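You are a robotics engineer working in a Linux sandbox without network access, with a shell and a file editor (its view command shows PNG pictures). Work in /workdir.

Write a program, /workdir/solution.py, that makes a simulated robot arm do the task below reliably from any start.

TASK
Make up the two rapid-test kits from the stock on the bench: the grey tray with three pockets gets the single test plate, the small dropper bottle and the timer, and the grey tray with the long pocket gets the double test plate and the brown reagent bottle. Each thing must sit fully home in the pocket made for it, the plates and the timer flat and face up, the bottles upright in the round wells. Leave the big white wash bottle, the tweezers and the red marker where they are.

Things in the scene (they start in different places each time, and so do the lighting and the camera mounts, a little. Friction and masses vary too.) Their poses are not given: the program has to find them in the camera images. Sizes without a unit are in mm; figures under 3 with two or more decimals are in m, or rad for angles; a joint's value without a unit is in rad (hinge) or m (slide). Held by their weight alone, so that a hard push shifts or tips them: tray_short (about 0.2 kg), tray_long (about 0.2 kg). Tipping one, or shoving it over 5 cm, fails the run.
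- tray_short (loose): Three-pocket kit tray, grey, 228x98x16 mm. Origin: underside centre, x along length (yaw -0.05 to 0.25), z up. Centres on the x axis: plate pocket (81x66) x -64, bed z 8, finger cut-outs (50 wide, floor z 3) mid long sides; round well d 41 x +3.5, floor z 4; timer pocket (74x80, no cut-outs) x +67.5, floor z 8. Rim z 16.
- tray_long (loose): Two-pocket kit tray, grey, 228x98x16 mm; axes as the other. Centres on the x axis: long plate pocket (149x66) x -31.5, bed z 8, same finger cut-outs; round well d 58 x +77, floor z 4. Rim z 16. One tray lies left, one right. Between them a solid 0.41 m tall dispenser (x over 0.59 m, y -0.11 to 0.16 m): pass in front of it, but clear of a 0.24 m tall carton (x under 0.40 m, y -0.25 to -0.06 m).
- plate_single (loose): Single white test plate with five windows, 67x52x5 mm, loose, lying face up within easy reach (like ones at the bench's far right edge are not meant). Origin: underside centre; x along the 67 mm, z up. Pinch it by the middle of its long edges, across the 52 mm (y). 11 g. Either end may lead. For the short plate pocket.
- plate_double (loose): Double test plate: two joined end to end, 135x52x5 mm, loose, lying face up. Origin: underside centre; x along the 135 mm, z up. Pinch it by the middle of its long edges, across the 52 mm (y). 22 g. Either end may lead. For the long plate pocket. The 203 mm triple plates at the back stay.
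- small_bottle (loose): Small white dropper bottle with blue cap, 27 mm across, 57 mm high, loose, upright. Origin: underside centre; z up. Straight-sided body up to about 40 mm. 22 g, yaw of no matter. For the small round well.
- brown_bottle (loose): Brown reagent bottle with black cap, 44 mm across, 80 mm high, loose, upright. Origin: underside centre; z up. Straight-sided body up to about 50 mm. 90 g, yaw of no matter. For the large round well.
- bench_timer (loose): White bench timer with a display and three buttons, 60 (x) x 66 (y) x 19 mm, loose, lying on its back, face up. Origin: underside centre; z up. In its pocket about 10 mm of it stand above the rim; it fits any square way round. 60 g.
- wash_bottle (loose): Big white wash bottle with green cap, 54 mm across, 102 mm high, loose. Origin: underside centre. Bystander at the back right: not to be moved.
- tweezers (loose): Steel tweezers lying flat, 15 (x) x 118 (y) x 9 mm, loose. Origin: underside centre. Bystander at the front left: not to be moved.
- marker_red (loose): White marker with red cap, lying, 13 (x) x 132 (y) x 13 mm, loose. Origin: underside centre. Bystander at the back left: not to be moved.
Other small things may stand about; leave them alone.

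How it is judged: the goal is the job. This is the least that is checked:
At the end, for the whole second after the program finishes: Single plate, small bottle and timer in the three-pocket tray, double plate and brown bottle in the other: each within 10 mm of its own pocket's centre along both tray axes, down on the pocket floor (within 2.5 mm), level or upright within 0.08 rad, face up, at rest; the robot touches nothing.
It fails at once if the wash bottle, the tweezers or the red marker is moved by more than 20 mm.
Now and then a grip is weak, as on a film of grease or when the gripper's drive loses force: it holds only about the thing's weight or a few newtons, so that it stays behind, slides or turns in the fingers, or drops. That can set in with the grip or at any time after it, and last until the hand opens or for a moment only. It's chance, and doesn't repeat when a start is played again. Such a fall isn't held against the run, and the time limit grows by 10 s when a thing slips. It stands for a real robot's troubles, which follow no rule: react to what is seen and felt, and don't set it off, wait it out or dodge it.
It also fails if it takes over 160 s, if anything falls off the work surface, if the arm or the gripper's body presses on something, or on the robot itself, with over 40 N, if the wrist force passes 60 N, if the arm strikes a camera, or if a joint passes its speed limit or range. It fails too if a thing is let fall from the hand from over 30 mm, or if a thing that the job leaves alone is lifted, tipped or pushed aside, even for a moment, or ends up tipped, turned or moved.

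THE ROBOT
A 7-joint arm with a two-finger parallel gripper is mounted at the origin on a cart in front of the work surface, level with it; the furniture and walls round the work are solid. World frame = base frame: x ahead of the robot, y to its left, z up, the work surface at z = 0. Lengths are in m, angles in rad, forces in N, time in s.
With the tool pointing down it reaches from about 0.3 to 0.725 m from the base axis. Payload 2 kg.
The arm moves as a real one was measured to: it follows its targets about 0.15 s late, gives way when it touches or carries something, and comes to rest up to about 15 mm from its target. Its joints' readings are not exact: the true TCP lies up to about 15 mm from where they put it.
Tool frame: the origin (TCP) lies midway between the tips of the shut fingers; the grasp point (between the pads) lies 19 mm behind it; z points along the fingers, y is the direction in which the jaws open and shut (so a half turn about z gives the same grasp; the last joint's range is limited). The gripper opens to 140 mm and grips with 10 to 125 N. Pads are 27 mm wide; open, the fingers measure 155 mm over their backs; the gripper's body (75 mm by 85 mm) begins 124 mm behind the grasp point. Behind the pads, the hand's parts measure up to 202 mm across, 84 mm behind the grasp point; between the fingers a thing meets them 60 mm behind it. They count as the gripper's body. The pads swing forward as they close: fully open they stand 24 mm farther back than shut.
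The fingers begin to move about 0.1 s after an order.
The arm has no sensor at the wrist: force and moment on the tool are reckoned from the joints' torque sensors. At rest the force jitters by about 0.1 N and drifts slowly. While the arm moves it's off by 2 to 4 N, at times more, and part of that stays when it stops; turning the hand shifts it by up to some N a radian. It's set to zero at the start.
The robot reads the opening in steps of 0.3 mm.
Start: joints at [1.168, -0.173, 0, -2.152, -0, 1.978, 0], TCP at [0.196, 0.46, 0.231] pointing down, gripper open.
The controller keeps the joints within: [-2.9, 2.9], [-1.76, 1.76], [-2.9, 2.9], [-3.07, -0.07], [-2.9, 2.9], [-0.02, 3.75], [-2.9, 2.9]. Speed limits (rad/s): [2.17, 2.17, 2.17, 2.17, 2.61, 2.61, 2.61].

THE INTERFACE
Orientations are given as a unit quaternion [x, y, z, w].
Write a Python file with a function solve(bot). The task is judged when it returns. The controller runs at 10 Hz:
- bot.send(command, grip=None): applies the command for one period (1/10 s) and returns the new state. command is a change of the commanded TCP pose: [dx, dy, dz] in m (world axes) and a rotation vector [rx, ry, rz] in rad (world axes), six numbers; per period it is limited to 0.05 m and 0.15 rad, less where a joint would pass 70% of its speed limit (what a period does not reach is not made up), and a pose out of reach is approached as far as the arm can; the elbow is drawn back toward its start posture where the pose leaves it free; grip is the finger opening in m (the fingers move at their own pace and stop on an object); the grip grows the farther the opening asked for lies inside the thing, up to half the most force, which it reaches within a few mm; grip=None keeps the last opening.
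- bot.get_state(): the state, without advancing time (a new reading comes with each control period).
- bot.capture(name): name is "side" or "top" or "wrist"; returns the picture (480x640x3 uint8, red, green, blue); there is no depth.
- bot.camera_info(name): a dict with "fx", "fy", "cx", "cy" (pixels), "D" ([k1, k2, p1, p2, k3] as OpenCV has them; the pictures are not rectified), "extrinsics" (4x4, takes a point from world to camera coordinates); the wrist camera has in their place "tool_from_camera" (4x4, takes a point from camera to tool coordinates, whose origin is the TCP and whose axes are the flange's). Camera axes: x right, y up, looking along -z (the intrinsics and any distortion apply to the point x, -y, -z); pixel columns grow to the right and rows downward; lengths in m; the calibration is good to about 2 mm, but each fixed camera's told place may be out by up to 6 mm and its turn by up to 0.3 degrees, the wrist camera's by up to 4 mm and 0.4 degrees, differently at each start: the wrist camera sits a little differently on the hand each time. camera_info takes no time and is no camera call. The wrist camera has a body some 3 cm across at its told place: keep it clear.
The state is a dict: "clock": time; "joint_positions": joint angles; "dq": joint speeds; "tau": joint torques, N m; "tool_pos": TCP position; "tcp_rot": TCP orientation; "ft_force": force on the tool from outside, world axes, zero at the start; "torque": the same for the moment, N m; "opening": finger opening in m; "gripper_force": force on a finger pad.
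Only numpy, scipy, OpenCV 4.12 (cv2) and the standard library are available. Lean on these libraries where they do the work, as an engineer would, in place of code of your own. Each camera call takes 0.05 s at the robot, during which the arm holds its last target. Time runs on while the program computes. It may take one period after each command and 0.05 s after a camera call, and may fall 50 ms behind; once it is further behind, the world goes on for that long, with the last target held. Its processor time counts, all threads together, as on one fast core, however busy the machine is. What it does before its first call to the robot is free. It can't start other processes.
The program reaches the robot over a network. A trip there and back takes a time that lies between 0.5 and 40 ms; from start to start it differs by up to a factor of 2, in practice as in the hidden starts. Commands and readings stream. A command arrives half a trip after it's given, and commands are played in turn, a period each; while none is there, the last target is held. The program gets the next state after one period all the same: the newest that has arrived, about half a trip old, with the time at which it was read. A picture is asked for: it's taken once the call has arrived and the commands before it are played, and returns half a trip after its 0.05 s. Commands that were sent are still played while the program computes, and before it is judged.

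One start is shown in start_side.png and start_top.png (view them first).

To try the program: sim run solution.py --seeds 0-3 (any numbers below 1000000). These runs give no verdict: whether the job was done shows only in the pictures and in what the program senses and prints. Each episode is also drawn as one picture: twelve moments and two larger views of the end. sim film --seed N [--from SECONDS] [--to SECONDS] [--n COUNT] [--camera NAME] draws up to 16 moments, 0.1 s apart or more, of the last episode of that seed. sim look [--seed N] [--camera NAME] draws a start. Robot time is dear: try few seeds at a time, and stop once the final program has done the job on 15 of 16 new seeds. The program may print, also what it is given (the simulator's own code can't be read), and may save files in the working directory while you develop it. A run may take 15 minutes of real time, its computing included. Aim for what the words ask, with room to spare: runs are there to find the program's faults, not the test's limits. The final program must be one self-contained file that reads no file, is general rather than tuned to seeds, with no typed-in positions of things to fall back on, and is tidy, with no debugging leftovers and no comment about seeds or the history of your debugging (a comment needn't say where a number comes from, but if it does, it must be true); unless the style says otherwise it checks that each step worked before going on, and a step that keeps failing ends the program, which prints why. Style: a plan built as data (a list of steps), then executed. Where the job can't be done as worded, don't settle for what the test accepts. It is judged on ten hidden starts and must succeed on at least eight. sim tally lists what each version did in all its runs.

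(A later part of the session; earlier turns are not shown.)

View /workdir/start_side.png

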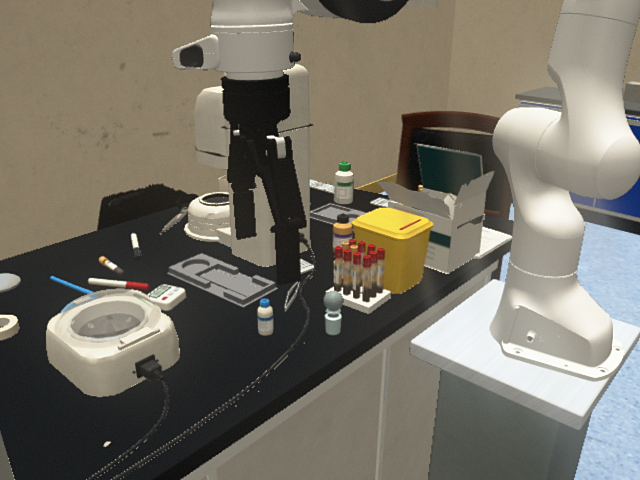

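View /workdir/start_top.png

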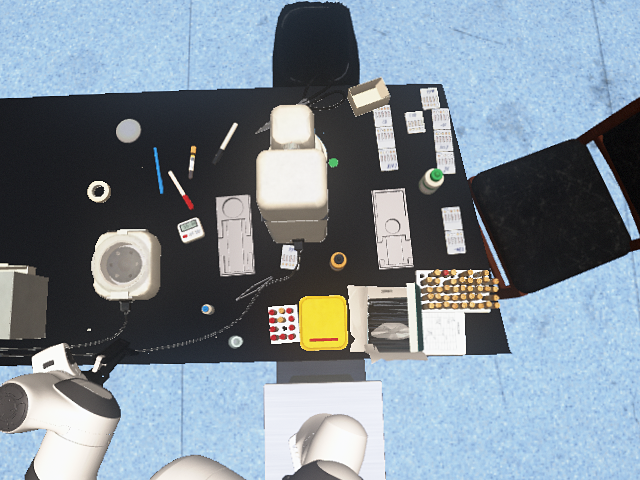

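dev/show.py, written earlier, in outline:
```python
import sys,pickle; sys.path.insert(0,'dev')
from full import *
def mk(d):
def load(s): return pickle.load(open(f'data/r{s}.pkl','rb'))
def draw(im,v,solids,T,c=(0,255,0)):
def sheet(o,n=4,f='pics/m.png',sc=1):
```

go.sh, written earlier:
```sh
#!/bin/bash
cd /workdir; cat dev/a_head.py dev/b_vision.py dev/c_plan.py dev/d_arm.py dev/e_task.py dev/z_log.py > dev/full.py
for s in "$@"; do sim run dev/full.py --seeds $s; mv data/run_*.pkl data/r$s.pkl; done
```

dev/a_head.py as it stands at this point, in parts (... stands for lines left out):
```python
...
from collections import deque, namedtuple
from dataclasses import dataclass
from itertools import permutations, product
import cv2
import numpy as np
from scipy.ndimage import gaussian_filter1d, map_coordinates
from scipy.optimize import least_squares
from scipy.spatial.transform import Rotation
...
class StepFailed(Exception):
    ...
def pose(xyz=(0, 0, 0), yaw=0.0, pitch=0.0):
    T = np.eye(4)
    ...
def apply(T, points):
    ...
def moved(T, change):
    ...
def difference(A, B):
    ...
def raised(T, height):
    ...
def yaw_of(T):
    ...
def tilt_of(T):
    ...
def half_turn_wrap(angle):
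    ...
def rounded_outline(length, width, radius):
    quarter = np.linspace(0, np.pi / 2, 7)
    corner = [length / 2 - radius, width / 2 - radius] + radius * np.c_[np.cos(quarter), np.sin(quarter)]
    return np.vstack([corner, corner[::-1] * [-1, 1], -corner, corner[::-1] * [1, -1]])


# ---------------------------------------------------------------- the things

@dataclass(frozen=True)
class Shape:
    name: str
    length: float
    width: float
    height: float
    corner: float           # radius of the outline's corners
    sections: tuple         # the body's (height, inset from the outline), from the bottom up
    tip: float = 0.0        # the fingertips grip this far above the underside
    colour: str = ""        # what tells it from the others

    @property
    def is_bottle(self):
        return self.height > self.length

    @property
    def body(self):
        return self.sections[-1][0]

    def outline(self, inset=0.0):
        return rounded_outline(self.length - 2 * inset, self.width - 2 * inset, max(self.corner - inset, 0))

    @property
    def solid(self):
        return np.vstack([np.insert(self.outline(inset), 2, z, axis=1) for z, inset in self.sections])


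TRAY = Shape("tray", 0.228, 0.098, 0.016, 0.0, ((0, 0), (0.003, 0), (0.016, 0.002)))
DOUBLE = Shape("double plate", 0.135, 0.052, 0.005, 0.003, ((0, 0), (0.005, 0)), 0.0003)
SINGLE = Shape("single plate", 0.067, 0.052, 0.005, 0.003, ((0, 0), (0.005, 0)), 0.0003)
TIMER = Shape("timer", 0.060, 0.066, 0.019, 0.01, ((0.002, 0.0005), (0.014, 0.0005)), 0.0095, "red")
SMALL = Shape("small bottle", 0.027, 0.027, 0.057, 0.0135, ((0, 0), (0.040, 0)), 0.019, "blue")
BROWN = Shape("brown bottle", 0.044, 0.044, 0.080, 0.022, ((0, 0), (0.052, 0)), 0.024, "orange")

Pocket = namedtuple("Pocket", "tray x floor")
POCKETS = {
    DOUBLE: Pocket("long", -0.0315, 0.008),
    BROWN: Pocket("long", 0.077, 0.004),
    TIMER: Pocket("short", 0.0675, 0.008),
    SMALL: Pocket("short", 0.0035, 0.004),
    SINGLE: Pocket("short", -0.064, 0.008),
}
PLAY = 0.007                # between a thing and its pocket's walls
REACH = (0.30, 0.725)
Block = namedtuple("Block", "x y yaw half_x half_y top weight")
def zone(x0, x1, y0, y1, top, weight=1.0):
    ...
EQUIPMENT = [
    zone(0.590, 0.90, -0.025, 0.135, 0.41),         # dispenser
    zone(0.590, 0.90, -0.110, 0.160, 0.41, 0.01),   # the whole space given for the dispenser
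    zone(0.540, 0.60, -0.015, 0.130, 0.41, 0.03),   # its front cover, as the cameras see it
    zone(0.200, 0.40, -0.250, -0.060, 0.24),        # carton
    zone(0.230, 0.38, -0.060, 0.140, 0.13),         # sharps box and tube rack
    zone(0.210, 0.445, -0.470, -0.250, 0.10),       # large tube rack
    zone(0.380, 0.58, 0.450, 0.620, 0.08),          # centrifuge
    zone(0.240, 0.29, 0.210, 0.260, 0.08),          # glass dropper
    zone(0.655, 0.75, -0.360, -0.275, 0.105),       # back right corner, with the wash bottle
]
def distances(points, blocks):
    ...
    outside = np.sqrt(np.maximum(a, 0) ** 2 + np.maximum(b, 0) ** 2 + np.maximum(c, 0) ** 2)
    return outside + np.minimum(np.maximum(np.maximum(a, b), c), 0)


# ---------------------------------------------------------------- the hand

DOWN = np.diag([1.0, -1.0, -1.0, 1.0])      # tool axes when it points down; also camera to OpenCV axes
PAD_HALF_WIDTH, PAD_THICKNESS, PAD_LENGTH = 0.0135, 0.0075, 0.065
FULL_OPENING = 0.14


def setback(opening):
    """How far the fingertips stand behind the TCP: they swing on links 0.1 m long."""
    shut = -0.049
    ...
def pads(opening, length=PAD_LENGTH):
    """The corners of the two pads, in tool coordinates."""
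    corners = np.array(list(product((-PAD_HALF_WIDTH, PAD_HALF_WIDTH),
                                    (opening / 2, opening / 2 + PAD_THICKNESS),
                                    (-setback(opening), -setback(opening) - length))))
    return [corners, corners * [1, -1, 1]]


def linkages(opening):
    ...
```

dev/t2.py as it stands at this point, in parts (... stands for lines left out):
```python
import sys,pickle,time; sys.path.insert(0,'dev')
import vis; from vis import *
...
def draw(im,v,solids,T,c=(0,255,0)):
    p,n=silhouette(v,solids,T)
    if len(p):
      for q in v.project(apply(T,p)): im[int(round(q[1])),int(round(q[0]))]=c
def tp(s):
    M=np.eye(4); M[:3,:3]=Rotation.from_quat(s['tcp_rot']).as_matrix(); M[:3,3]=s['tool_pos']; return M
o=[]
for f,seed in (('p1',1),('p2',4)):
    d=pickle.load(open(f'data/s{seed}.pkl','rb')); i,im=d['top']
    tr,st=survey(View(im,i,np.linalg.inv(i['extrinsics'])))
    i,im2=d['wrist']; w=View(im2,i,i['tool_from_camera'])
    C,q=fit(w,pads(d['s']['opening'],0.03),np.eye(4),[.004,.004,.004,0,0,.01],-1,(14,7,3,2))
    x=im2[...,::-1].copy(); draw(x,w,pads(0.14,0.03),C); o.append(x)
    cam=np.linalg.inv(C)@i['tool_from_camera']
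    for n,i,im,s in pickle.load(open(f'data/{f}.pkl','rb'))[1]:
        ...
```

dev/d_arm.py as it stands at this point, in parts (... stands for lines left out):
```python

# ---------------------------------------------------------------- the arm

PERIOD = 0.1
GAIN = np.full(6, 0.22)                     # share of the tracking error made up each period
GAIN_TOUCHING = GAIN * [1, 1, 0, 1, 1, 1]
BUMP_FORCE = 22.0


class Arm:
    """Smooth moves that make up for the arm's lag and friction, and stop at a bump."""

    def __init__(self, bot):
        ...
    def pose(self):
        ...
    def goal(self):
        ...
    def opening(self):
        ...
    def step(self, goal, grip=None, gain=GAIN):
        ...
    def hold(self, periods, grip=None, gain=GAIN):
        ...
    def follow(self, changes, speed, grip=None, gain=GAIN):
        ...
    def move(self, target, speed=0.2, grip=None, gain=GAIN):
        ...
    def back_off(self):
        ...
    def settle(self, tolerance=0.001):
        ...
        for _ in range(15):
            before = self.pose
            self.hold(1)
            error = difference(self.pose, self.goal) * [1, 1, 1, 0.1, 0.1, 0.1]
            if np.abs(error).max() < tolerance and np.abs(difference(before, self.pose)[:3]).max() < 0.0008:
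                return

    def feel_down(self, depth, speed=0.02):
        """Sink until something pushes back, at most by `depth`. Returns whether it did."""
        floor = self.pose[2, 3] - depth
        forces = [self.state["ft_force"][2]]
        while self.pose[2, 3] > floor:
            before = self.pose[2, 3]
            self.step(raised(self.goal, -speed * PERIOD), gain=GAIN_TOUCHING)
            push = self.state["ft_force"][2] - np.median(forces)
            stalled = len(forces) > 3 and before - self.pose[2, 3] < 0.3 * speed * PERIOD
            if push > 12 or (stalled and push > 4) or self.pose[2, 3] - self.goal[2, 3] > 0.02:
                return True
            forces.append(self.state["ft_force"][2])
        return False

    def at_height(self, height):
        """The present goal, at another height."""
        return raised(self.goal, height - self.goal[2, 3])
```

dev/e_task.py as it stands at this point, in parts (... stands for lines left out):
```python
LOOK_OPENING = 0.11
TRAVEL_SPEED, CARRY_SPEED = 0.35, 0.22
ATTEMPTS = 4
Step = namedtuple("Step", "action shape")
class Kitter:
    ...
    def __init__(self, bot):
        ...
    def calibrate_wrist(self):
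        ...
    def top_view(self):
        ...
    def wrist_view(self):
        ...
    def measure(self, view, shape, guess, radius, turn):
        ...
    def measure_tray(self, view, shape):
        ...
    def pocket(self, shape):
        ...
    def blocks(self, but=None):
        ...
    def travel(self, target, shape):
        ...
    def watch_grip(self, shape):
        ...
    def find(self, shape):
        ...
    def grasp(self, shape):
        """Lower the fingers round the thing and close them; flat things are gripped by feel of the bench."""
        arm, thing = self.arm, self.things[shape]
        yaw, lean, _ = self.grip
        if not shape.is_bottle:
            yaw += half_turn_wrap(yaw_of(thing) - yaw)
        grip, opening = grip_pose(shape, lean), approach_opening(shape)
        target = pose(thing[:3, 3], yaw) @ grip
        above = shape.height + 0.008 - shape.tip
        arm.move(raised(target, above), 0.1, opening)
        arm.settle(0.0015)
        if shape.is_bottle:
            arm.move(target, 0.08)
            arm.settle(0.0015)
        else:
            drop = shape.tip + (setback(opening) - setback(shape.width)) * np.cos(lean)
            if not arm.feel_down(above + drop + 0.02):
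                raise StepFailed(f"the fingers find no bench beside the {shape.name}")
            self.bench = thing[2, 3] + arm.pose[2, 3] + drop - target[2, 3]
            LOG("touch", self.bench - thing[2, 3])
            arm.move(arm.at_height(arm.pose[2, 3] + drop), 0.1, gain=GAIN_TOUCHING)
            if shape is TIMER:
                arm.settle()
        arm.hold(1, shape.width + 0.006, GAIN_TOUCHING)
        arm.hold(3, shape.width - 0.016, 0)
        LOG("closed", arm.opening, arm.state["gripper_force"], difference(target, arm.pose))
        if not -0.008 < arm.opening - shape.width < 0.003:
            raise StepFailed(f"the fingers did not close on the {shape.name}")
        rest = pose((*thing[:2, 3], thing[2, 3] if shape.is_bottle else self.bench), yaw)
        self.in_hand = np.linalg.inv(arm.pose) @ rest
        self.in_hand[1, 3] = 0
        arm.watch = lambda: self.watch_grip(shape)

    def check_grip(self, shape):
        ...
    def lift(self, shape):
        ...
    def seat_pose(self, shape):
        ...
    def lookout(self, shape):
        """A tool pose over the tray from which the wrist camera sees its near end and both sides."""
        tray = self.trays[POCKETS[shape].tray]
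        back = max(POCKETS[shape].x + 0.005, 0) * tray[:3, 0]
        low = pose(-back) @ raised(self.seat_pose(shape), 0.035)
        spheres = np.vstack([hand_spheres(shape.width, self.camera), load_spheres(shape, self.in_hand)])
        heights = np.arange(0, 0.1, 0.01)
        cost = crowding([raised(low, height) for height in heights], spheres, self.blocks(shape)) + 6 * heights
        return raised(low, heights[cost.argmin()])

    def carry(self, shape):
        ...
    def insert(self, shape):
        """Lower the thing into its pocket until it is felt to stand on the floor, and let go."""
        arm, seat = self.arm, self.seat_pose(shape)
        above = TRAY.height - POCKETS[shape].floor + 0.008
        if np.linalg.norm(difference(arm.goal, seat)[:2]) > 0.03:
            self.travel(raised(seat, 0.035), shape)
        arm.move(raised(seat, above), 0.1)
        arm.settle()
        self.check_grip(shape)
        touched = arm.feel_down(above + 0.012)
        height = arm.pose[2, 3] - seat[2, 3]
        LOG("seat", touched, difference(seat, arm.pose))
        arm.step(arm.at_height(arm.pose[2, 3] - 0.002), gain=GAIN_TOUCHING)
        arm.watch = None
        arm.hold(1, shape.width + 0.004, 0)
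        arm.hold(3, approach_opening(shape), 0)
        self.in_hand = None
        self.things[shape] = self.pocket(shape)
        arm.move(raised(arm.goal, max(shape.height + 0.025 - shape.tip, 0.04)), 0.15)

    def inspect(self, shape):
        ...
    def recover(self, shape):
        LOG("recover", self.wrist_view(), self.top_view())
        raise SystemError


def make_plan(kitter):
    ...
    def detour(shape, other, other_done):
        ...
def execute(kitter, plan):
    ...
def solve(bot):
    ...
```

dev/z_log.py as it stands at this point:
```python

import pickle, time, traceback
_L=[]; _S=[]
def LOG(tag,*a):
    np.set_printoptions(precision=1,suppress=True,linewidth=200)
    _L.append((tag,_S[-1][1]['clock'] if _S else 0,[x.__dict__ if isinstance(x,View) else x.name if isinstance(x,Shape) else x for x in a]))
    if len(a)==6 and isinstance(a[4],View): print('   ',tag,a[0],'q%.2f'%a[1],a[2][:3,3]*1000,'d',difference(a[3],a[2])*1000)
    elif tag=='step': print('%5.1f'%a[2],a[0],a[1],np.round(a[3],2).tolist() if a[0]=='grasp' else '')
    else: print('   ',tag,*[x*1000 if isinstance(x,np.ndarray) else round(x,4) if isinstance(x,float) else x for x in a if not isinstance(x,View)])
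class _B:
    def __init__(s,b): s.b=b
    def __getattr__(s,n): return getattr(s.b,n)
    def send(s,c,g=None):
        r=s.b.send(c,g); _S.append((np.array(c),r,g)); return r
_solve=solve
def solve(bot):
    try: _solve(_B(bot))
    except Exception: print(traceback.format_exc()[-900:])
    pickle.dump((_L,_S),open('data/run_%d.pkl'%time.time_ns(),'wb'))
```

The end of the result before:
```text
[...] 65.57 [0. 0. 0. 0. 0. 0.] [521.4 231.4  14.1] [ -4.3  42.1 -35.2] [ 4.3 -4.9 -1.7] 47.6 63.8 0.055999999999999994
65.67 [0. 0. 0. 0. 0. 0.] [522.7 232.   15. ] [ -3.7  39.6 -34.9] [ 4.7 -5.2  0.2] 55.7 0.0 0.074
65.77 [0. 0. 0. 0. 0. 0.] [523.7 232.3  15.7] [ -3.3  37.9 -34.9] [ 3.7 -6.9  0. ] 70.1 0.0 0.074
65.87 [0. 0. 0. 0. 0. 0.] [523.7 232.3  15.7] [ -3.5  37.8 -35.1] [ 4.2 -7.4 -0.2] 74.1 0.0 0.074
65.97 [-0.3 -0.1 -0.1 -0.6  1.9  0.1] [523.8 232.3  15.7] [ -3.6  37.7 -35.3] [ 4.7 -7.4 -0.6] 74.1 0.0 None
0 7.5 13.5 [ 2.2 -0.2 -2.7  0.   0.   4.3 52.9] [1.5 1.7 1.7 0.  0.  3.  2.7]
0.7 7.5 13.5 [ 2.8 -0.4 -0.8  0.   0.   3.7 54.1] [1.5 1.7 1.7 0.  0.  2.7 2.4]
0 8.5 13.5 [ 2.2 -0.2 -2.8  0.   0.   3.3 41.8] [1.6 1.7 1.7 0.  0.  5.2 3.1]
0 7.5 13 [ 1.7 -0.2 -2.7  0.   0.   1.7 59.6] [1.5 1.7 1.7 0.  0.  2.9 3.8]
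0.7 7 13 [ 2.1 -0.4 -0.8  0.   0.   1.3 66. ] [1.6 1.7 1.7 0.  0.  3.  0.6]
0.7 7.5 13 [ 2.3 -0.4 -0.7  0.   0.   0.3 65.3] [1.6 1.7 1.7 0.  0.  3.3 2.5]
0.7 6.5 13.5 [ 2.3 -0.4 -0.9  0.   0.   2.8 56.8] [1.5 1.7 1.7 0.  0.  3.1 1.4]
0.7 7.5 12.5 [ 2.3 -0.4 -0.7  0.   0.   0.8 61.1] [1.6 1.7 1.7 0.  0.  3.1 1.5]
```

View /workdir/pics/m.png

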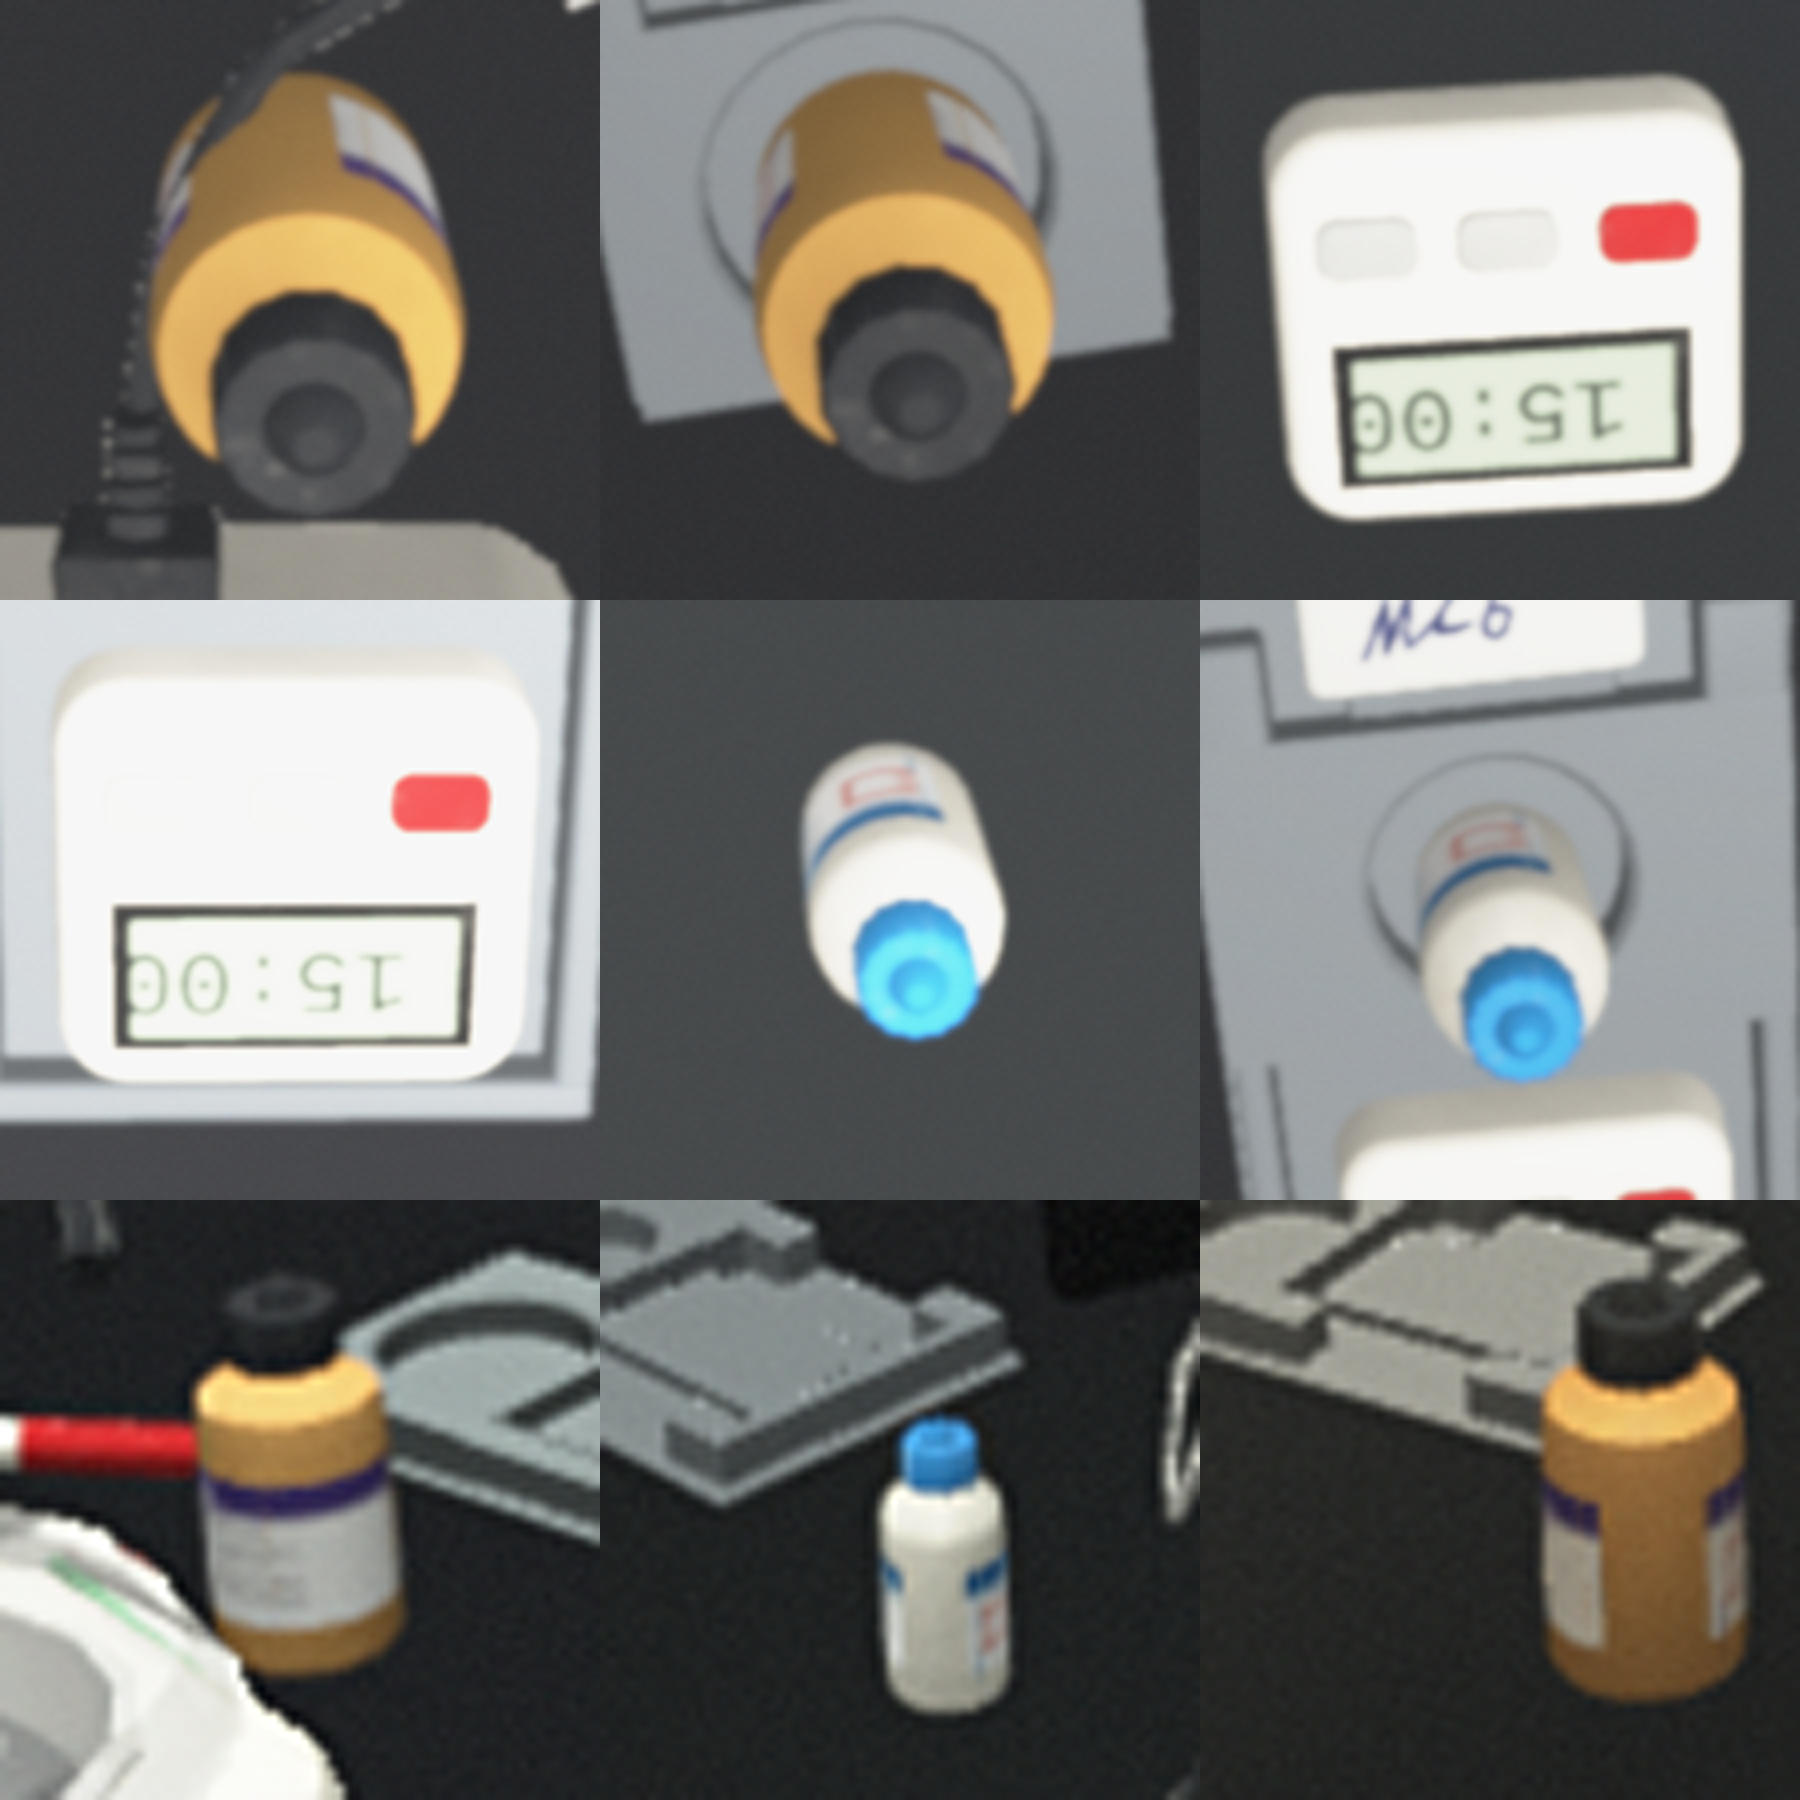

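```bash
cd /workdir; python3 - <<'E'
s=open('dev/a_head.py').read()
s=s.replace("PAD_HALF_WIDTH, PAD_THICKNESS, PAD_LENGTH = 0.0135, 0.0075, 0.065","PAD_HALF_WIDTH, PAD_LENGTH = 0.013, 0.065\nPAD_FACES = 0.0009, 0.0079                  # a pad's inner and outer face, beyond half the opening read")
s=s.replace("(opening / 2, opening / 2 + PAD_THICKNESS),","opening / 2 + np.array(PAD_FACES),")
open('dev/a_head.py','w').write(s)
E
dev/go.sh; cat > dev/t6.py <<'E'
import sys,pickle; sys.path.insert(0,'dev')
from show import *
from dataclasses import replace
from scipy.optimize import minimize
np.set_printoptions(precision=1,suppress=True,linewidth=200)
def tp(s):
    M=np.eye(4); M[:3,:3]=Rotation.from_quat(s['tcp_rot']).as_matrix(); M[:3,3]=s['tool_pos']; return M
obs={BROWN:[],SMALL:[],TIMER:[],SINGLE:[],DOUBLE:[],TRAY:[]}
for tag,t,a in load(0)[0]:
    if tag=='measure': obs[SH[a[0]]].append((mk(a[4]),a[2],0.0045))
for f,seed in (('p1',1),('p2',4)):
    d=pickle.load(open(f'data/s{seed}.pkl','rb')); i,im=d['top']
    tr,st=survey(View(im,i,np.linalg.inv(i['extrinsics'])))
    i,im2=d['wrist']; w=View(im2,i,i['tool_from_camera'])
    C,q=fit(w,pads(d['s']['opening'],0.03),np.eye(4),[.004,.004,.004,0,0,.01],-1,(14,7,3,2))
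    cam=np.linalg.inv(C)@i['tool_from_camera']
    for n,i,im,s in pickle.load(open(f'data/{f}.pkl','rb'))[1]:
        if n!='wrist' or s['tool_pos'][2]>.21 or s['opening']<.06: continue
        H=tp(s); g=s['opening']; v=View(im,i,H@cam,[apply(H,p) for p in pads(g)+linkages(g)])
        for sh,T0 in [(TRAY,t) for t in tr.values()]+list(st.items()):
            if np.linalg.norm(T0[:2,3]-H[:2,3])>0.13 : continue
            T1,sc=search(v,sh,T0[:2,3]-0.035,T0[:2,3]+0.035,.006,yaws=yaw_of(T0)+np.arange(-.1,.11,.025),cell=0.0015)
            T,q=fit(v,[sh.solid],T1,[.004,.004,.008,0,0,0 if sh.is_bottle else .05])
            if q>.6: obs[sh].append((v,T,0.0066 if seed==4 else 0.008))
def zs(sh,key):
    r=[]
    for v,T,z in obs[key]:
        sight=T[:3,3]-np.linalg.inv(v.from_world)[:3,3]; T=moved(T,np.r_[sight/sight[2]*(z-T[2,3]),0,0,0])
        F,q=fit(v,[sh.solid],T,[.004,.004,.008,0,0,0 if sh.is_bottle else .05]); r.append(((F[2,3]-z)*1000,q*100))
    return np.array(r).T
for k in obs: print(k.name,*zs(k,k))
for h in (.052,.056,.058,.06):
  for b in (0,.0015):
    print('brown',h,b,*zs(replace(BROWN,sections=((0,b),(.003,0),(h,0))),BROWN))
for h in (.038,.041):
  for cap in (.054,.057):
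   for b in (0,.002):
    print('small',h,cap,b,*zs(replace(SMALL,sections=((0,b),(.003,0),(h,0),(cap,.0055))),SMALL))
for l,w in ((.06,.066),(.06,.064),(.059,.065),(.06,.065)):
  for lo,h in ((0.001,.014),(0.001,.017)):
    print('timer',l,w,lo,h,*zs(replace(TIMER,length=l,width=w,corner=.009,sections=((lo,0),(h,0))),TIMER))
E
python3 dev/t6.py
```

```text
brown bottle [10.3  9.7  8.5] [80.4 90.9 61.4]
small bottle [ 6.1 11.   2.4  3.3] [86.2 86.1 93.2 83.7]
timer [ 2.2 -0.7 -0.4 -3.8] [ 92.   98.9 100.  100. ]
single plate [-1.2  1.3] [100.   98.8]
double plate [1.  2.2 2. ] [99.1 98.6 98.7]
tray [-1.1 -1.7 -2.2 -3.3 -1.4 -6.9 -0.4 -0. ] [ 89.3  88.8  90.9 100.  100.   87.1  90.7  99.6]
brown 0.052 0 [10.3  9.7  8.5] [80.4 90.9 61.4]
brown 0.052 0.0015 [11.3 11.5  3.5] [74.  89.8 67.4]
brown 0.056 0 [5.4 2.5 6.8] [80.6 89.8 77.8]
brown 0.056 0.0015 [6.9 5.  8.7] [79.4 90.9 77.8]
brown 0.058 0 [ 2.8 -1.1  4.3] [79.6 87.5 78.3]
brown 0.058 0.0015 [4.1 1.4 6.3] [78.6 92.  80. ]
brown 0.06 0 [ 0.  -4.7  1.7] [78.8 84.1 86.7]
brown 0.06 0.0015 [ 1.3 -2.2  3.3] [79.6 89.8 80. ]
small 0.038 0.054 0 [ 8.9 13.9  4.4  5.2] [100.   94.6  98.6 100. ]
small 0.038 0.054 0.002 [11.6  9.7  6.8  7.3] [100.   77.8  98.6  98.9]
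small 0.038 0.057 0 [ 3.4 11.2  1.2  2.1] [100.  100.   91.9  85.2]
small 0.038 0.057 0.002 [ 7.2 12.4  3.3  3.7] [100.   97.3  93.2  94.3]
small 0.041 0.054 0 [ 7.7 11.   1.   3.3] [93.9 89.2 95.9 83. ]
small 0.041 0.054 0.002 [6.8 9.4 2.5 3.6] [84.6 86.1 89.2 86. ]
small 0.041 0.057 0 [ 1.9 10.6 -1.2 -0.3] [100.  100.   97.3  96.6]
small 0.041 0.057 0.002 [ 6.  12.7  1.4  2.3] [100.  100.   98.6 100. ]
timer 0.06 0.066 0.001 0.014 [ -3.2  -7.7  -6.1 -11. ] [ 84.1  97.8 100.  100. ]
timer 0.06 0.066 0.001 0.017 [ -6.7 -11.8 -10.  -14.7] [100.   97.8 100.  100. ]
timer 0.06 0.064 0.001 0.014 [ 1.9 -2.6 -1.5 -7.4] [100.   98.9 100.   97.9]
timer 0.06 0.064 0.001 0.017 [ -2.7  -7.   -5.5 -10. ] [ 98.6 100.  100.  100. ]
timer 0.059 0.065 0.001 0.014 [ 0.7 -1.4 -1.3 -4.6] [ 81.2  97.8 100.  100. ]
timer 0.059 0.065 0.001 0.017 [-2.8 -5.4 -5.1 -8.3] [100.   98.9 100.  100. ]
timer 0.06 0.065 0.001 0.014 [-0.1 -4.8 -3.4 -8.7] [100.   98.9 100.  100. ]
timer 0.06 0.065 0.001 0.017 [ -4.7  -8.9  -7.6 -12.2] [ 98.6  98.9 100.  100. ]
```

```bash
cd /workdir; python3 - <<'E'
s=open('dev/a_head.py').read()
a=s.index('TRAY = Shape'); b=s.index('Pocket = namedtuple')
s=s[:a]+'''PLATE_SECTIONS = (0, 0), (0.005, 0)
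TRAY = Shape("tray", 0.228, 0.098, 0.016, 0.016, 0.0, ((0, 0), (0.003, 0), (0.016, 0.002)))
DOUBLE = Shape("double plate", 0.135, 0.052, 0.005, 0.005, 0.003, PLATE_SECTIONS, 0.0003)
SINGLE = Shape("single plate", 0.067, 0.052, 0.005, 0.005, 0.003, PLATE_SECTIONS, 0.0003)
TIMER = Shape("timer", 0.060, 0.064, 0.019, 0.015, 0.009, ((0.001, 0), (0.014, 0)), 0.0095, "red")
SMALL = Shape("small bottle", 0.027, 0.027, 0.057, 0.040, 0.0135, ((0, 0), (0.041, 0), (0.057, 0.0055)), 0.019, "blue")
BROWN = Shape("brown bottle", 0.044, 0.044, 0.080, 0.056, 0.022, ((0, 0.001), (0.003, 0), (0.059, 0)), 0.024, "orange")

'''+s[b:]
s=s.replace('''    @property
    def body(self):
        return self.sections[-1][0]

''','').replace("    height: float\n","    height: float\n    body: float             # height of the straight sides\n").replace("the body's (height","the silhouette's (height")
open('dev/a_head.py','w').write(s)

s=open('dev/d_arm.py').read()
a=s.index('    def feel_down'); b=s.index('    def at_height')
s=s[:a]+'''    def feel_down(self, floor, speed=0.028):
        """Sink in a straight line until something pushes back, or to `floor`. Returns whether it did."""
        forces = [self.state["ft_force"][2]]
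        while self.pose[2, 3] > floor:
            before = self.pose[2, 3]
            self.step(raised(self.goal, -speed * PERIOD))
            push = self.state["ft_force"][2] - np.median(forces[-8:])
            stalled = len(forces) > 3 and before - self.pose[2, 3] < 0.4 * speed * PERIOD
            if push > 12 or (stalled and push > 4) or self.pose[2, 3] - self.goal[2, 3] > 0.02:
                return True
            forces.append(self.state["ft_force"][2])
        return False

'''+s[b:]
s=s.replace("GAIN = np.full(6, 0.22) ","GAIN = 0.22             ").replace("GAIN_TOUCHING = GAIN * [1, 1, 0, 1, 1, 1]\n","")
open('dev/d_arm.py','w').write(s)

s=open('dev/e_task.py').read()
a=s.index("        above = shape.height + 0.008 - shape.tip"); b=s.index('        LOG("closed"')
s=s[:a]+'''        arm.move(raised(target, arm.goal[2, 3] - target[2, 3]), 0.1, opening)
        if shape is BROWN:
            arm.move(raised(target, 0.025), 0.1)
            arm.move(target, 0.035)
            arm.hold(1)
        else:
            drop = shape.tip + (setback(opening) - setback(shape.width)) * np.cos(lean)
            if shape is SMALL:
                arm.move(raised(target, 0.01), 0.06)
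            if not arm.feel_down(target[2, 3] - drop - 0.02):
                raise StepFailed(f"the fingers find no bench beside the {shape.name}")
            self.bench = thing[2, 3] + arm.pose[2, 3] + drop - target[2, 3]
            LOG("touch", self.bench - thing[2, 3], difference(target, arm.pose))
            gripping = arm.at_height(arm.pose[2, 3] + drop)
            arm.step(arm.at_height(arm.pose[2, 3] + min(drop, 0.003)), gain=0)
            arm.hold(2, gain=0)
            if shape.tip > 0.005:
                arm.move(gripping, 0.05)
                arm.hold(2)
        arm.hold(1, shape.width + 0.006, 0)
        arm.hold(3, shape.width - 0.016, 0)
'''+s[b:]
s=s.replace("thing[2, 3] if shape.is_bottle else","thing[2, 3] if shape is BROWN else")
s=s.replace("        arm.watch = lambda: self.watch_grip(shape)\n","        arm.watch = lambda: self.watch_grip(shape)\n        self.check_grip(shape)\n")
a=s.index("        above = TRAY.height - POCKETS"); b=s.index("        height = arm.pose[2, 3] - seat")
s=s[:a]+'''        if np.linalg.norm(difference(arm.goal, seat)[:2]) > 0.03:
            self.travel(raised(seat, 0.04), shape)
        else:
            arm.move(raised(seat, max(arm.goal[2, 3] - seat[2, 3], 0.04)), 0.1)
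            arm.move(raised(seat, 0.04), 0.1)
        arm.hold(2)
        self.check_grip(shape)
        touched = arm.feel_down(seat[2, 3] - 0.008)
'''+s[b:]
s=s.replace("- 0.002), gain=GAIN_TOUCHING)","- 0.002), gain=0)").replace("raised(self.seat_pose(shape), 0.035)","raised(self.seat_pose(shape), 0.04)")
s=s.replace('''        LOG("recover", self.wrist_view(), self.top_view())
''','''        self.arm.watch=None; LOG("recover", self.wrist_view(), self.top_view()); self.arm.hold(8); LOG("recover", self.wrist_view(), self.top_view())
''')
open('dev/e_task.py','w').write(s)
E
sed -i 's/print(traceback.format_exc()\[-900:\])/print(traceback.format_exc()[-300:])/' dev/z_log.py
dev/go.sh 1 2 3 | cut -c1-130
```

```text
seed 1: stopped at 91.82 s: the program stopped with an error, or used up its computing time (91.82 s, 4.8 s of it while the progr
  peaks (forces smoothed over 0.04 s; joint_speed as a share of its limit): {'wrist_N': 21.57, 'joint_speed': 0.49}
  printed:
    Traceback (most recent call last):
      File "/workdir/dev/full.py", line 817, in solve
        pickle.dump((_L,_S),open('data/run_%d.pkl'%time.time_ns(),'wb'))
        ~~~~~~~~~~~^^^^^^^^^^^^^^^^^^^^^^^^^^^^^^^^^^^^^^^^^^^^^^^^^^^^^
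    OSError: [Errno 27] File too large
      0.0 find small bottle 
        measure small bottle q1.00 [483.5 -51.6   8.5] d [ 13.  -12.1   8.5   0.    0.  600. ]
      7.1 grasp small bottle [-0.6, -0.06, 0.0]
        touch -0.0032 [  0.2  -0.  -23.8   0.8  -0.4   0.3]
        closed 0.0229 62.0448 [ 2.1  2.3 -2.1 10.1 -6.2  2.9]
        in hand small bottle q0.97 [484.1 -48.6   7.1] d [-0.8  0.1  1.9  0.  18.1 -0.2]
     12.4 lift small bottle 
        in hand small bottle q0.97 [480.  -50.6  48.2] d [-0.8  0.1  1.9  0.  17.8 -0.2]
     13.4 carry small bottle 
        in hand small bottle q0.63 [ 547.9 -201.    43.7] d [-1.9 -0.4  0.8 -0.  40.5 -0.2]
        measure tray q0.92 [ 566.5 -216.6    5.1] d [ 12.2 -18.1   5.1   0.    0.   -3.9]
     15.9 insert small bottle 
        in hand small bottle q0.68 [ 573.  -216.5   47.3] d [  1.4   0.2  -0.5   0.  -14.2   0.2]
        seat True [-0.6  0.6  0.3  1.7  1.3  1.2]
     20.7 inspect small bottle 
        inspect small bottle q0.55 [ 570.3 -216.2    8.1] d [ 0.4 -0.4 -1.   0.   0.   0. ]
     21.1 find single plate 
        measure single plate q0.97 [502.7  66.7   6.6] d [ 14.2  -9.8   1.2   0.    0.  -41.3]
     24.5 grasp single plate [-0.0, 0.0, 0.23]
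        touch -0.0007 [-0.5 -0.1 -4.   0.3  2.1 -0.5]
        closed 0.0479 63.9603 [ 2.9 -1.2 -0.2 -3.6 -6.9 -2.5]
        in hand single plate q0.91 [502.1  65.5   7. ] d [ -0.6  -0.3   1.    0.  -10.1  -3.1]
     27.8 lift single plate 
        in hand single plate q0.87 [499.9  63.9  47.7] d [-0.5 -0.3  0.5  0.  -7.7 -4.8]
     28.9 carry single plate 
        in hand single plate q1.00 [ 506.9 -230.8   48.5] d [ 0.8  0.2 -2.4  0.   0.2 -2.8]
        measure tray q1.00 [ 566.8 -216.4    3.9] d [ 0.3  0.2 -1.1  0.   0.   7.5]
     32.1 insert single plate 
        in hand single plate q1.00 [ 507.1 -229.3   49.2] d [ 0.9  0.2 -2.4 -0.   0.2 -2.7]
        seat True [-0.8  0.4  2.6  1.7  1.8  5.7]
     36.3 inspect single plate 
        inspect single plate q1.00 [ 504.8 -232.5   11. ] d [ 0.3 -1.1 -1.   0.   0.  -4.8]
     36.7 find timer 
        measure timer q1.00 [365.5 305.6   8.6] d [11.5 -0.4  2.7  0.   0.  39.2]
     40.3 grasp timer [0.35, 0.24, 0.24]
        touch -0.0029 [ -1.   -0.8 -16.1  -0.6  -5.5   4.7]
        closed 0.0575 62.7377 [ 1.6  1.2 -0.3  0.8 -5.1 -0.4]
        in hand timer q1.00 [364.9 305.1   9.2] d [ -0.1  -0.7   3.5   0.  -11.8  -4. ]
     45.1 lift timer 
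        in hand timer q0.97 [362.7 301.8  48.4] d [-0.  -0.7  1.9  0.  -9.1 -8.8]
     46.1 carry timer 
        in hand timer q0.71 [ 562.7 -215.5   92.8] d [ 0.3 -0.2  1.1 -0.  -3.8 -7.8]
        measure tray q0.97 [ 565.7 -217.9    7. ] d [-1.  -1.5  3.1  0.   0.  -5.9]
     51.0 insert timer 
        in hand timer q0.57 [ 634.9 -208.5   47.6] d [ 2.6  0.2 -1.4  0.  21.6 -6. ]
        seat True [-0.2  0.1  2.6 -1.3 -3.1 -1.5]
     55.2 inspect timer 
        inspect timer q0.70 [ 632.9 -203.8   14.2] d [ 1.4 -1.4 -0.8  0.   0.   9.9]
     55.5 find brown bottle 
        measure brown bottle q1.00 [583.1 360.8   3.1] d [ 17.1 -11.2  -2.5   0.    0.  450. ]
     60.6 grasp brown bottle [-0.45, -0.06, 0.0]
        closed 0.0398 62.6738 [ 1.1  0.4  1.4  2.  -2.4 -0.3]
        in hand brown bottle q0.97 [582.7 363.1   2.9] d [-0.8  1.4 -0.2  0.  13.2  0.9]
     64.3 lift brown bottle 
        in hand brown bottle q0.96 [581.8 361.9  42.1] d [-0.8  1.4 -0.2  0.  13.5  0.9]
     65.3 carry brown bottle 
        in hand brown bottle q0.44 [554.4 250.9  46.4] d [-0.   0.1  1.6 -0.  47.3 -0.5]
        measure tray q0.96 [577.2 239.3   5.9] d [16.2 -9.4  5.9  0.   0.  -0.8]
     67.2 insert brown bottle 
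        in hand brown bottle q0.80 [656.3 250.2  45.7] d [  0.6   1.1  -0.9   0.  -19.3   1.1]
        seat True [-0.6  0.3 -2.8  2.4  2.1 -0.9]
     72.1 inspect brown bottle 
        inspect brown bottle q0.60 [653.9 245.    8.4] d [-0.1  0.2 -1.5  0.   0.   0. ]
     72.5 find double plate 
        measure double plate q1.00 [ 570.3 -390.     8.2] d [  7.8 -20.5   2.5   0.    0.  -10.7]
     77.5 grasp double plate [0.39, 0.12, 0.07]
        touch -0.0 [-0.4 -0.  -3.3  1.2  2.5 -1.3]
        closed 0.0476 63.9985 [  3.7  -4.6   0.1 -10.4  -9.2  -1.4]
        in hand double plate q1.00 [ 573.  -395.2    7.1] d [  0.7   0.1  -1.1   0.  -10.8  -0.4]
     81.0 lift double plate 
        in hand double plate q1.00 [ 568.1 -389.9   47.4] d [  0.7   0.1  -1.2  -0.  -11.3  -0.5]
     82.1 carry double plate 
        in hand double plate q0.99 [548.2 234.7  50.1] d [  1.5  -0.1  -2.5  -0.  -12.5  -0.5]
        measure tray q0.90 [576.6 241.9   4.1] d [-0.6  2.6 -1.8  0.   0.   8.2]
     87.1 insert double plate 
        in hand double plate q1.00 [546.1 238.9  49.5] d [ 1.3 -0.1 -1.9 -0.  -5.8 -1.1]
        seat True [ 1.3  0.7  3.9  2.1 -4.6  1.5]
     91.4 inspect double plate 
        inspect double plate q0.85 [547.4 239.5  13.8] d [ 2.2  0.1  1.7  0.   0.  -0.4]
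seed 1 drawn, picture: /workdir/pics/film_24_1.png
1 run
seed 2: stopped at 75.91 s: the program stopped with an error, or used up its computing time (75.91 s, 4.03 s of it while the prog
  peaks (forces smoothed over 0.04 s; joint_speed as a share of its limit): {'wrist_N': 18.54, 'joint_speed': 0.52}
  printed:
    Traceback (most recent call last):
      File "/workdir/dev/full.py", line 817, in solve
        pickle.dump((_L,_S),open('data/run_%d.pkl'%time.time_ns(),'wb'))
        ~~~~~~~~~~~^^^^^^^^^^^^^^^^^^^^^^^^^^^^^^^^^^^^^^^^^^^^^^^^^^^^^
    OSError: [Errno 27] File too large
      0.0 find brown bottle 
        measure brown bottle q0.82 [497.8 -51.7  11.4] d [ -0.2  -3.7  11.4   0.    0.  450. ]
      6.7 grasp brown bottle [-0.45, 0.18, -0.3]
        closed 0.0401 62.649 [ 1.5  0.1  1.4  0.6 -3.5  2.5]
        in hand brown bottle q0.71 [496.7 -51.7  12.4] d [-1.3 -0.6  1.  -0.  27.5  0.8]
     10.0 lift brown bottle 
        in hand brown bottle q0.70 [496.1 -51.6  53.2] d [-1.3 -0.6  0.9 -0.  21.6  0.8]
     11.1 carry brown bottle 
        in hand brown bottle q0.70 [ 572.4 -197.4   43.5] d [ 2.5 -0.7  1.3 -0.   2.3 -0.1]
        measure tray q0.89 [ 575.4 -207.5    3.9] d [ 2.5 -9.5  3.9  0.   0.   3.4]
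     13.1 insert brown bottle 
        in hand brown bottle q0.71 [ 657.5 -213.3   42.1] d [ 2.3 -0.7  1.8 -0.   2.5  0.1]
        seat True [-0.9  1.7  9.3  5.3 -4.  -1.8]
     17.3 inspect brown bottle 
        inspect brown bottle q0.72 [ 658.7 -209.4    8.4] d [6.3 0.8 0.5 0.  0.  0. ]
     17.6 find double plate 
        measure double plate q0.98 [ 568.3 -373.6    8.1] d [ -0.2 -12.1   8.1   0.    0.   10.7]
     19.6 grasp double plate [-0.02, -0.06, -0.04]
        touch -0.0001 [ 0.8 -1.2 -3.4 -2.   2.4  2. ]
        closed 0.0476 64.2766 [  2.7  -7.2  -0.  -13.4  -4.9   5. ]
        in hand double plate q1.00 [ 570.2 -380.8    6.9] d [  2.   -0.1  -1.3   0.  -25.5   9.9]
     22.9 lift double plate 
        in hand double plate q1.00 [ 565.4 -373.9   47.2] d [  2.   -0.1  -1.4  -0.  -27.8   9.7]
     24.0 carry double plate 
        in hand double plate q1.00 [ 546.4 -206.3   49.9] d [  2.4   0.   -3.2  -0.  -45.6   7.1]
        measure tray q1.00 [ 575.1 -208.8    3.6] d [-0.4 -1.3 -0.3  0.   0.   6.9]
     26.1 insert double plate 
        in hand double plate q1.00 [ 547.5 -208.1   48.9] d [  2.4   0.   -2.6  -0.  -34.9   6.8]
        seat True [ 0.8 -0.5  3.4  1.   4.2 -0.3]
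     30.4 inspect double plate 
        inspect double plate q0.85 [ 546.7 -208.8   11.2] d [ 3.1 -0.9 -0.4  0.   0.  15.2]
     30.7 find timer 
        measure timer q0.98 [374.5 310.4   5.8] d [ 4.5  2.4 -2.3  0.   0.  29.7]
     33.8 grasp timer [0.1, 0.06, -0.02]
        touch -0.0004 [  0.2   0.2 -13.7   0.2  -0.1   1.5]
        closed 0.059 63.4891 [ 2.4  0.4  1.6 -0.5 -9.4 -4. ]
        in hand timer q0.96 [372.3 309.3   7.4] d [-1.2 -0.3  2.8  0.   1.   0.2]
     38.4 lift timer 
        in hand timer q0.96 [369.2 307.9  47.5] d [-1.1 -0.2  2.3 -0.   2.3  0.2]
     39.5 carry timer 
        in hand timer q0.85 [562.2 234.2  42.8] d [  3.2   0.5  -3.6  -0.  179.2  -0.2]
        measure tray q0.93 [568.8 230.7   3.8] d [ 5.5 -3.   3.8  0.   0.   2.9]
     41.8 insert timer 
        in hand timer q0.87 [640.6 233.6  42.5] d [  2.9   0.6  -2.8  -0.  180.7  -0.1]
        seat True [-0.9  0.6  1.9  3.8  2.3  0.7]
     46.0 inspect timer 
        inspect timer q0.65 [637.9 225.8   8.1] d [ 1.6 -3.7 -3.7  0.   0.   5.6]
     46.3 find single plate 
        measure single plate q0.94 [499.9  71.5   6.4] d [ 5.4 -3.   1.   0.   0.   9.8]
     49.0 grasp single plate [-0.0, 0.12, -0.02]
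        touch -0.0008 [ 0.2  0.1 -4.1  0.2  0.4  0.1]
        closed 0.0479 62.3145 [ 2.8 -2.2  0.   2.7 -6.5 -1.3]
        in hand single plate q0.94 [498.8  70.1   6.9] d [ -0.9  -0.3   1.3  -0.  -13.6   1.8]
     52.4 lift single plate 
        in hand single plate q0.86 [496.6  72.5  48.3] d [ -0.8  -0.2   1.4  -0.  -19.4  -0.3]
     53.4 carry single plate 
        in hand single plate q0.99 [507.2 229.7  50. ] d [ 1.2  0.2 -1.3  0.   2.8  4.9]
        measure tray q1.00 [569.3 232.9   3.8] d [ 0.6  2.2 -0.   0.   0.   3.3]
     55.6 insert single plate 
        in hand single plate q0.99 [506.3 233.6  50.6] d [ 1.3  0.2 -1.4  0.   1.8  4.5]
        seat True [ 1.6  2.3 -2.9  6.9 -3.3  4.6]
     60.2 inspect single plate 
        inspect single plate q0.97 [506.1 234.2  11.1] d [ 0.8  0.4 -0.7  0.   0.  16.5]
     60.6 find small bottle 
        measure small bottle q1.00 [588.1 366.7   6.4] d [ 7.6 -3.8  0.7  0.   0.  -0. ]
     62.9 grasp small bottle [0.0, 0.12, 0.0]
        touch 0.0012 [ -0.1   0.2 -19.4   0.3  -0.    3.7]
        closed 0.0229 62.2313 [ 2.2  0.9  1.7  1.6 -4.2 -1.1]
        in hand small bottle q1.00 [586.4 367.8   7.5] d [-1.1  0.4  0.4 -0.   1.7  0.4]
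     68.0 lift small bottle 
        in hand small bottle q0.95 [582.1 364.7  48.5] d [-0.7  0.3  0.5  0.  -5.9  0.2]
     69.1 carry small bottle 
        in hand small bottle q0.42 [563.6 234.1  50.8] d [ 1.1  0.6  1.1 -0.  21.8  0. ]
        measure tray q0.93 [569.2 230.    3.9] d [-0.1 -2.9  0.2  0.   0.   4. ]
     71.0 insert small bottle 
        in hand small bottle q0.58 [576.9 232.3  46.7] d [  1.8   0.9  -0.7  -0.  -52.7   0.3]
        seat True [-0.1  0.2  0.5  0.6  2.5  2.5]
     75.5 inspect small bottle 
        inspect small bottle q0.43 [573.8 230.7   7.4] d [ 1.   0.7 -0.5  0.   0.   0. ]
seed 2 drawn, picture: /workdir/pics/film_25_2.png
1 run
seed 3: stopped at 88.86 s: the program stopped with an error, or used up its computing time (88.86 s, 4.46 s of it while the prog
  peaks (forces smoothed over 0.04 s; joint_speed as a share of its limit): {'wrist_N': 16.46, 'joint_speed': 0.74}
  printed:
    Traceback (most recent call last):
      File "/workdir/dev/full.py", line 817, in solve
        pickle.dump((_L,_S),open('data/run_%d.pkl'%time.time_ns(),'wb'))
        ~~~~~~~~~~~^^^^^^^^^^^^^^^^^^^^^^^^^^^^^^^^^^^^^^^^^^^^^^^^^^^^^
    OSError: [Errno 27] File too large
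      0.0 find brown bottle 
        measure brown bottle q0.85 [489.2 -53.6   1.9] d [   9.2    0.4    1.9    0.     0.  -600. ]
      6.8 grasp brown bottle [0.6, -0.06, 0.6]
        closed 0.0406 61.7416 [ 1.7  0.8  1.   2.9 -4.1  2.2]
        in hand brown bottle q0.78 [490.3 -54.2   7. ] d [  0.9  -0.4   5.1   0.  -13.9  -0.5]
     10.2 lift brown bottle 
        in hand brown bottle q0.76 [489.1 -51.4  47.8] d [  0.9  -0.4   5.2   0.  -14.8  -0.5]
     11.3 carry brown bottle 
        in hand brown bottle q0.45 [575.  225.8  45. ] d [ 2.4  0.9  3.2 -0.   8.6  0.3]
        measure tray q0.93 [588.9 224.9   1.6] d [12.8  1.1  1.6  0.   0.  -8.4]
     14.8 insert brown bottle 
        in hand brown bottle q0.44 [671.4 229.   42. ] d [  3.    1.1   1.2  -0.  -26.9   0.6]
        seat True [-1.9 -0.9  1.9 -1.4 -0.4 -0.1]
     19.5 inspect brown bottle 
        inspect brown bottle q0.66 [666.4 228.3   2.5] d [ 0.5  0.9 -3.1  0.   0.   0. ]
     19.9 find timer 
        measure timer q1.00 [368.4 327.1   8.8] d [ 8.4 11.1  8.8  0.   0.  63.8]
     22.6 grasp timer [0.18, 0.24, 0.07]
        touch -0.003 [ -0.5  -0.3 -16.1   1.3  -1.3   1.6]
        closed 0.0575 62.709 [ 1.   1.2 -0.5  3.9 -5.4 -0.4]
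        in hand timer q1.00 [367.7 326.4   8.8] d [  0.4  -0.6   3.7  -0.  -10.5  -4.8]
     27.1 lift timer 
        in hand timer q1.00 [366.  323.7  48.6] d [  0.4  -0.6   3.6   0.  -10.2  -4.5]
     28.1 carry timer 
        in hand timer q0.78 [ 562.9 -216.    41.6] d [  0.9   0.6  -3.3   0.  140.1   4.7]
        measure tray q0.98 [ 575.4 -223.     4. ] d [10.9 -4.8  4.   0.   0.  -3.1]
     32.7 insert timer 
        in hand timer q0.61 [ 648.8 -221.4   44.9] d [ 3.8  0.5 -0.6  0.  33.9 -2.4]
        seat True [-0.4  0.1  3.2 -1.  -2.4  0.2]
     36.9 inspect timer 
        inspect timer q0.68 [ 645.3 -219.4   12.6] d [ 2.5 -1.   0.6  0.   0.   5.9]
     37.3 find double plate 
        measure double plate q0.99 [ 577.9 -369.5    8.2] d [ 3.4 -6.   2.4  0.   0.  17. ]
     39.1 grasp double plate [0.1, 0.12, 0.03]
        touch -0.0003 [-0.3  0.1 -3.6  0.8  2.2  0.9]
        closed 0.0476 64.0549 [  2.3  -6.1  -0.  -12.3  -7.5   4.1]
        in hand double plate q1.00 [ 581.1 -375.7    7.3] d [  2.4   0.   -0.8   0.  -18.1   2.9]
     42.5 lift double plate 
        in hand double plate q1.00 [ 577.8 -368.8   47.5] d [  2.5   0.1  -0.9  -0.  -17.6   3.3]
     43.6 carry double plate 
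        in hand double plate q0.99 [563.4 222.3  45.2] d [  3.9  -0.1  -2.9   0.  -22.1   3.7]
        measure tray q0.92 [587.8 227.9   4.3] d [-1.1  3.   2.7  0.   0.  15.3]
     49.1 insert double plate 
        in hand double plate q0.99 [562.1 227.   48.8] d [  4.    0.1  -3.3   0.  -26.    0.4]
        seat True [ 0.1  0.2  3.4  0.7 -1.6  1.4]
     53.4 inspect double plate 
        inspect double plate q0.84 [559.7 226.4  11.5] d [ 3.3 -0.1 -0.8  0.   0.   3.6]
     53.8 find single plate 
        measure single plate q0.93 [489.1  63.5   5.7] d [12.6  1.  -2.2  0.   0.  13. ]
     56.4 grasp single plate [0.07, -0.06, 0.07]
        touch -0.0002 [-0.1  0.  -3.5 -0.2  1.8  0.3]
        closed 0.0476 63.3566 [ 2.7 -2.6  0.4  1.7 -5.2  0. ]
        in hand single plate q0.94 [487.7  61.7   5.1] d [ -1.4  -0.5  -0.4   0.  -12.2   2.5]
     59.8 lift single plate 
        in hand single plate q0.95 [485.6  63.9  46.2] d [-1.4 -0.4 -0.5 -0.  -8.7  2.4]
     60.9 carry single plate 
        in hand single plate q1.00 [ 512.6 -227.9   46.1] d [ -0.4   0.2  -4.   -0.  -23.9   1.7]
        measure tray q1.00 [ 571.5 -222.6    3.4] d [-3.9  0.4 -0.6  0.   0.   3.7]
     64.0 insert single plate 
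        in hand single plate q1.00 [ 506.9 -223.7   47.8] d [ -0.4   0.2  -3.9   0.  -23.7   1.3]
        seat True [-0.  -0.   2.7 -0.7 -0.2  4.2]
     68.4 inspect single plate 
        inspect single plate q1.00 [ 507.  -228.4    8.8] d [-0.7 -1.2 -2.6  0.   0.   3.8]
     68.7 find small bottle 
        measure small bottle q0.97 [579.  368.5   8.5] d [12.5  4.   3.   0.   0.  -0. ]
     72.6 grasp small bottle [0.0, 0.12, 0.0]
        touch -0.001 [ -0.    0.2 -21.6   0.7   0.3   0.8]
        closed 0.0229 62.5634 [ 1.7  1.3 -0.1  2.4 -3.9  0.2]
        in hand small bottle q0.89 [578.1 369.2   7.6] d [-0.4 -0.2  0.7  0.   6.1  0. ]
     77.9 lift small bottle 
        in hand small bottle q0.89 [573.9 366.1  48.1] d [-0.4 -0.2  0.7  0.   6.2  0.1]
     78.9 carry small bottle 
        in hand small bottle q0.64 [ 572.  -219.4   43.8] d [  2.3   0.7  -0.3  -0.  -52.1  -0.2]
        measure tray q0.98 [ 571.2 -222.7    4.5] d [-0.3 -0.   1.1  0.   0.  -5.8]
     83.9 insert small bottle 
        in hand small bottle q0.63 [ 576.7 -221.5   49.1] d [ 2.   0.4  0.5  0.  -7.1  0. ]
        seat True [-0.1  0.1  0.8  0.5  1.  -0. ]
     88.5 inspect small bottle 
        inspect small bottle q0.44 [ 574.7 -222.9    8.7] d [-0.  -0.5  0.2  0.   0.   0. ]
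seed 3 drawn, picture: /workdir/pics/film_26_3.png
1 run
```

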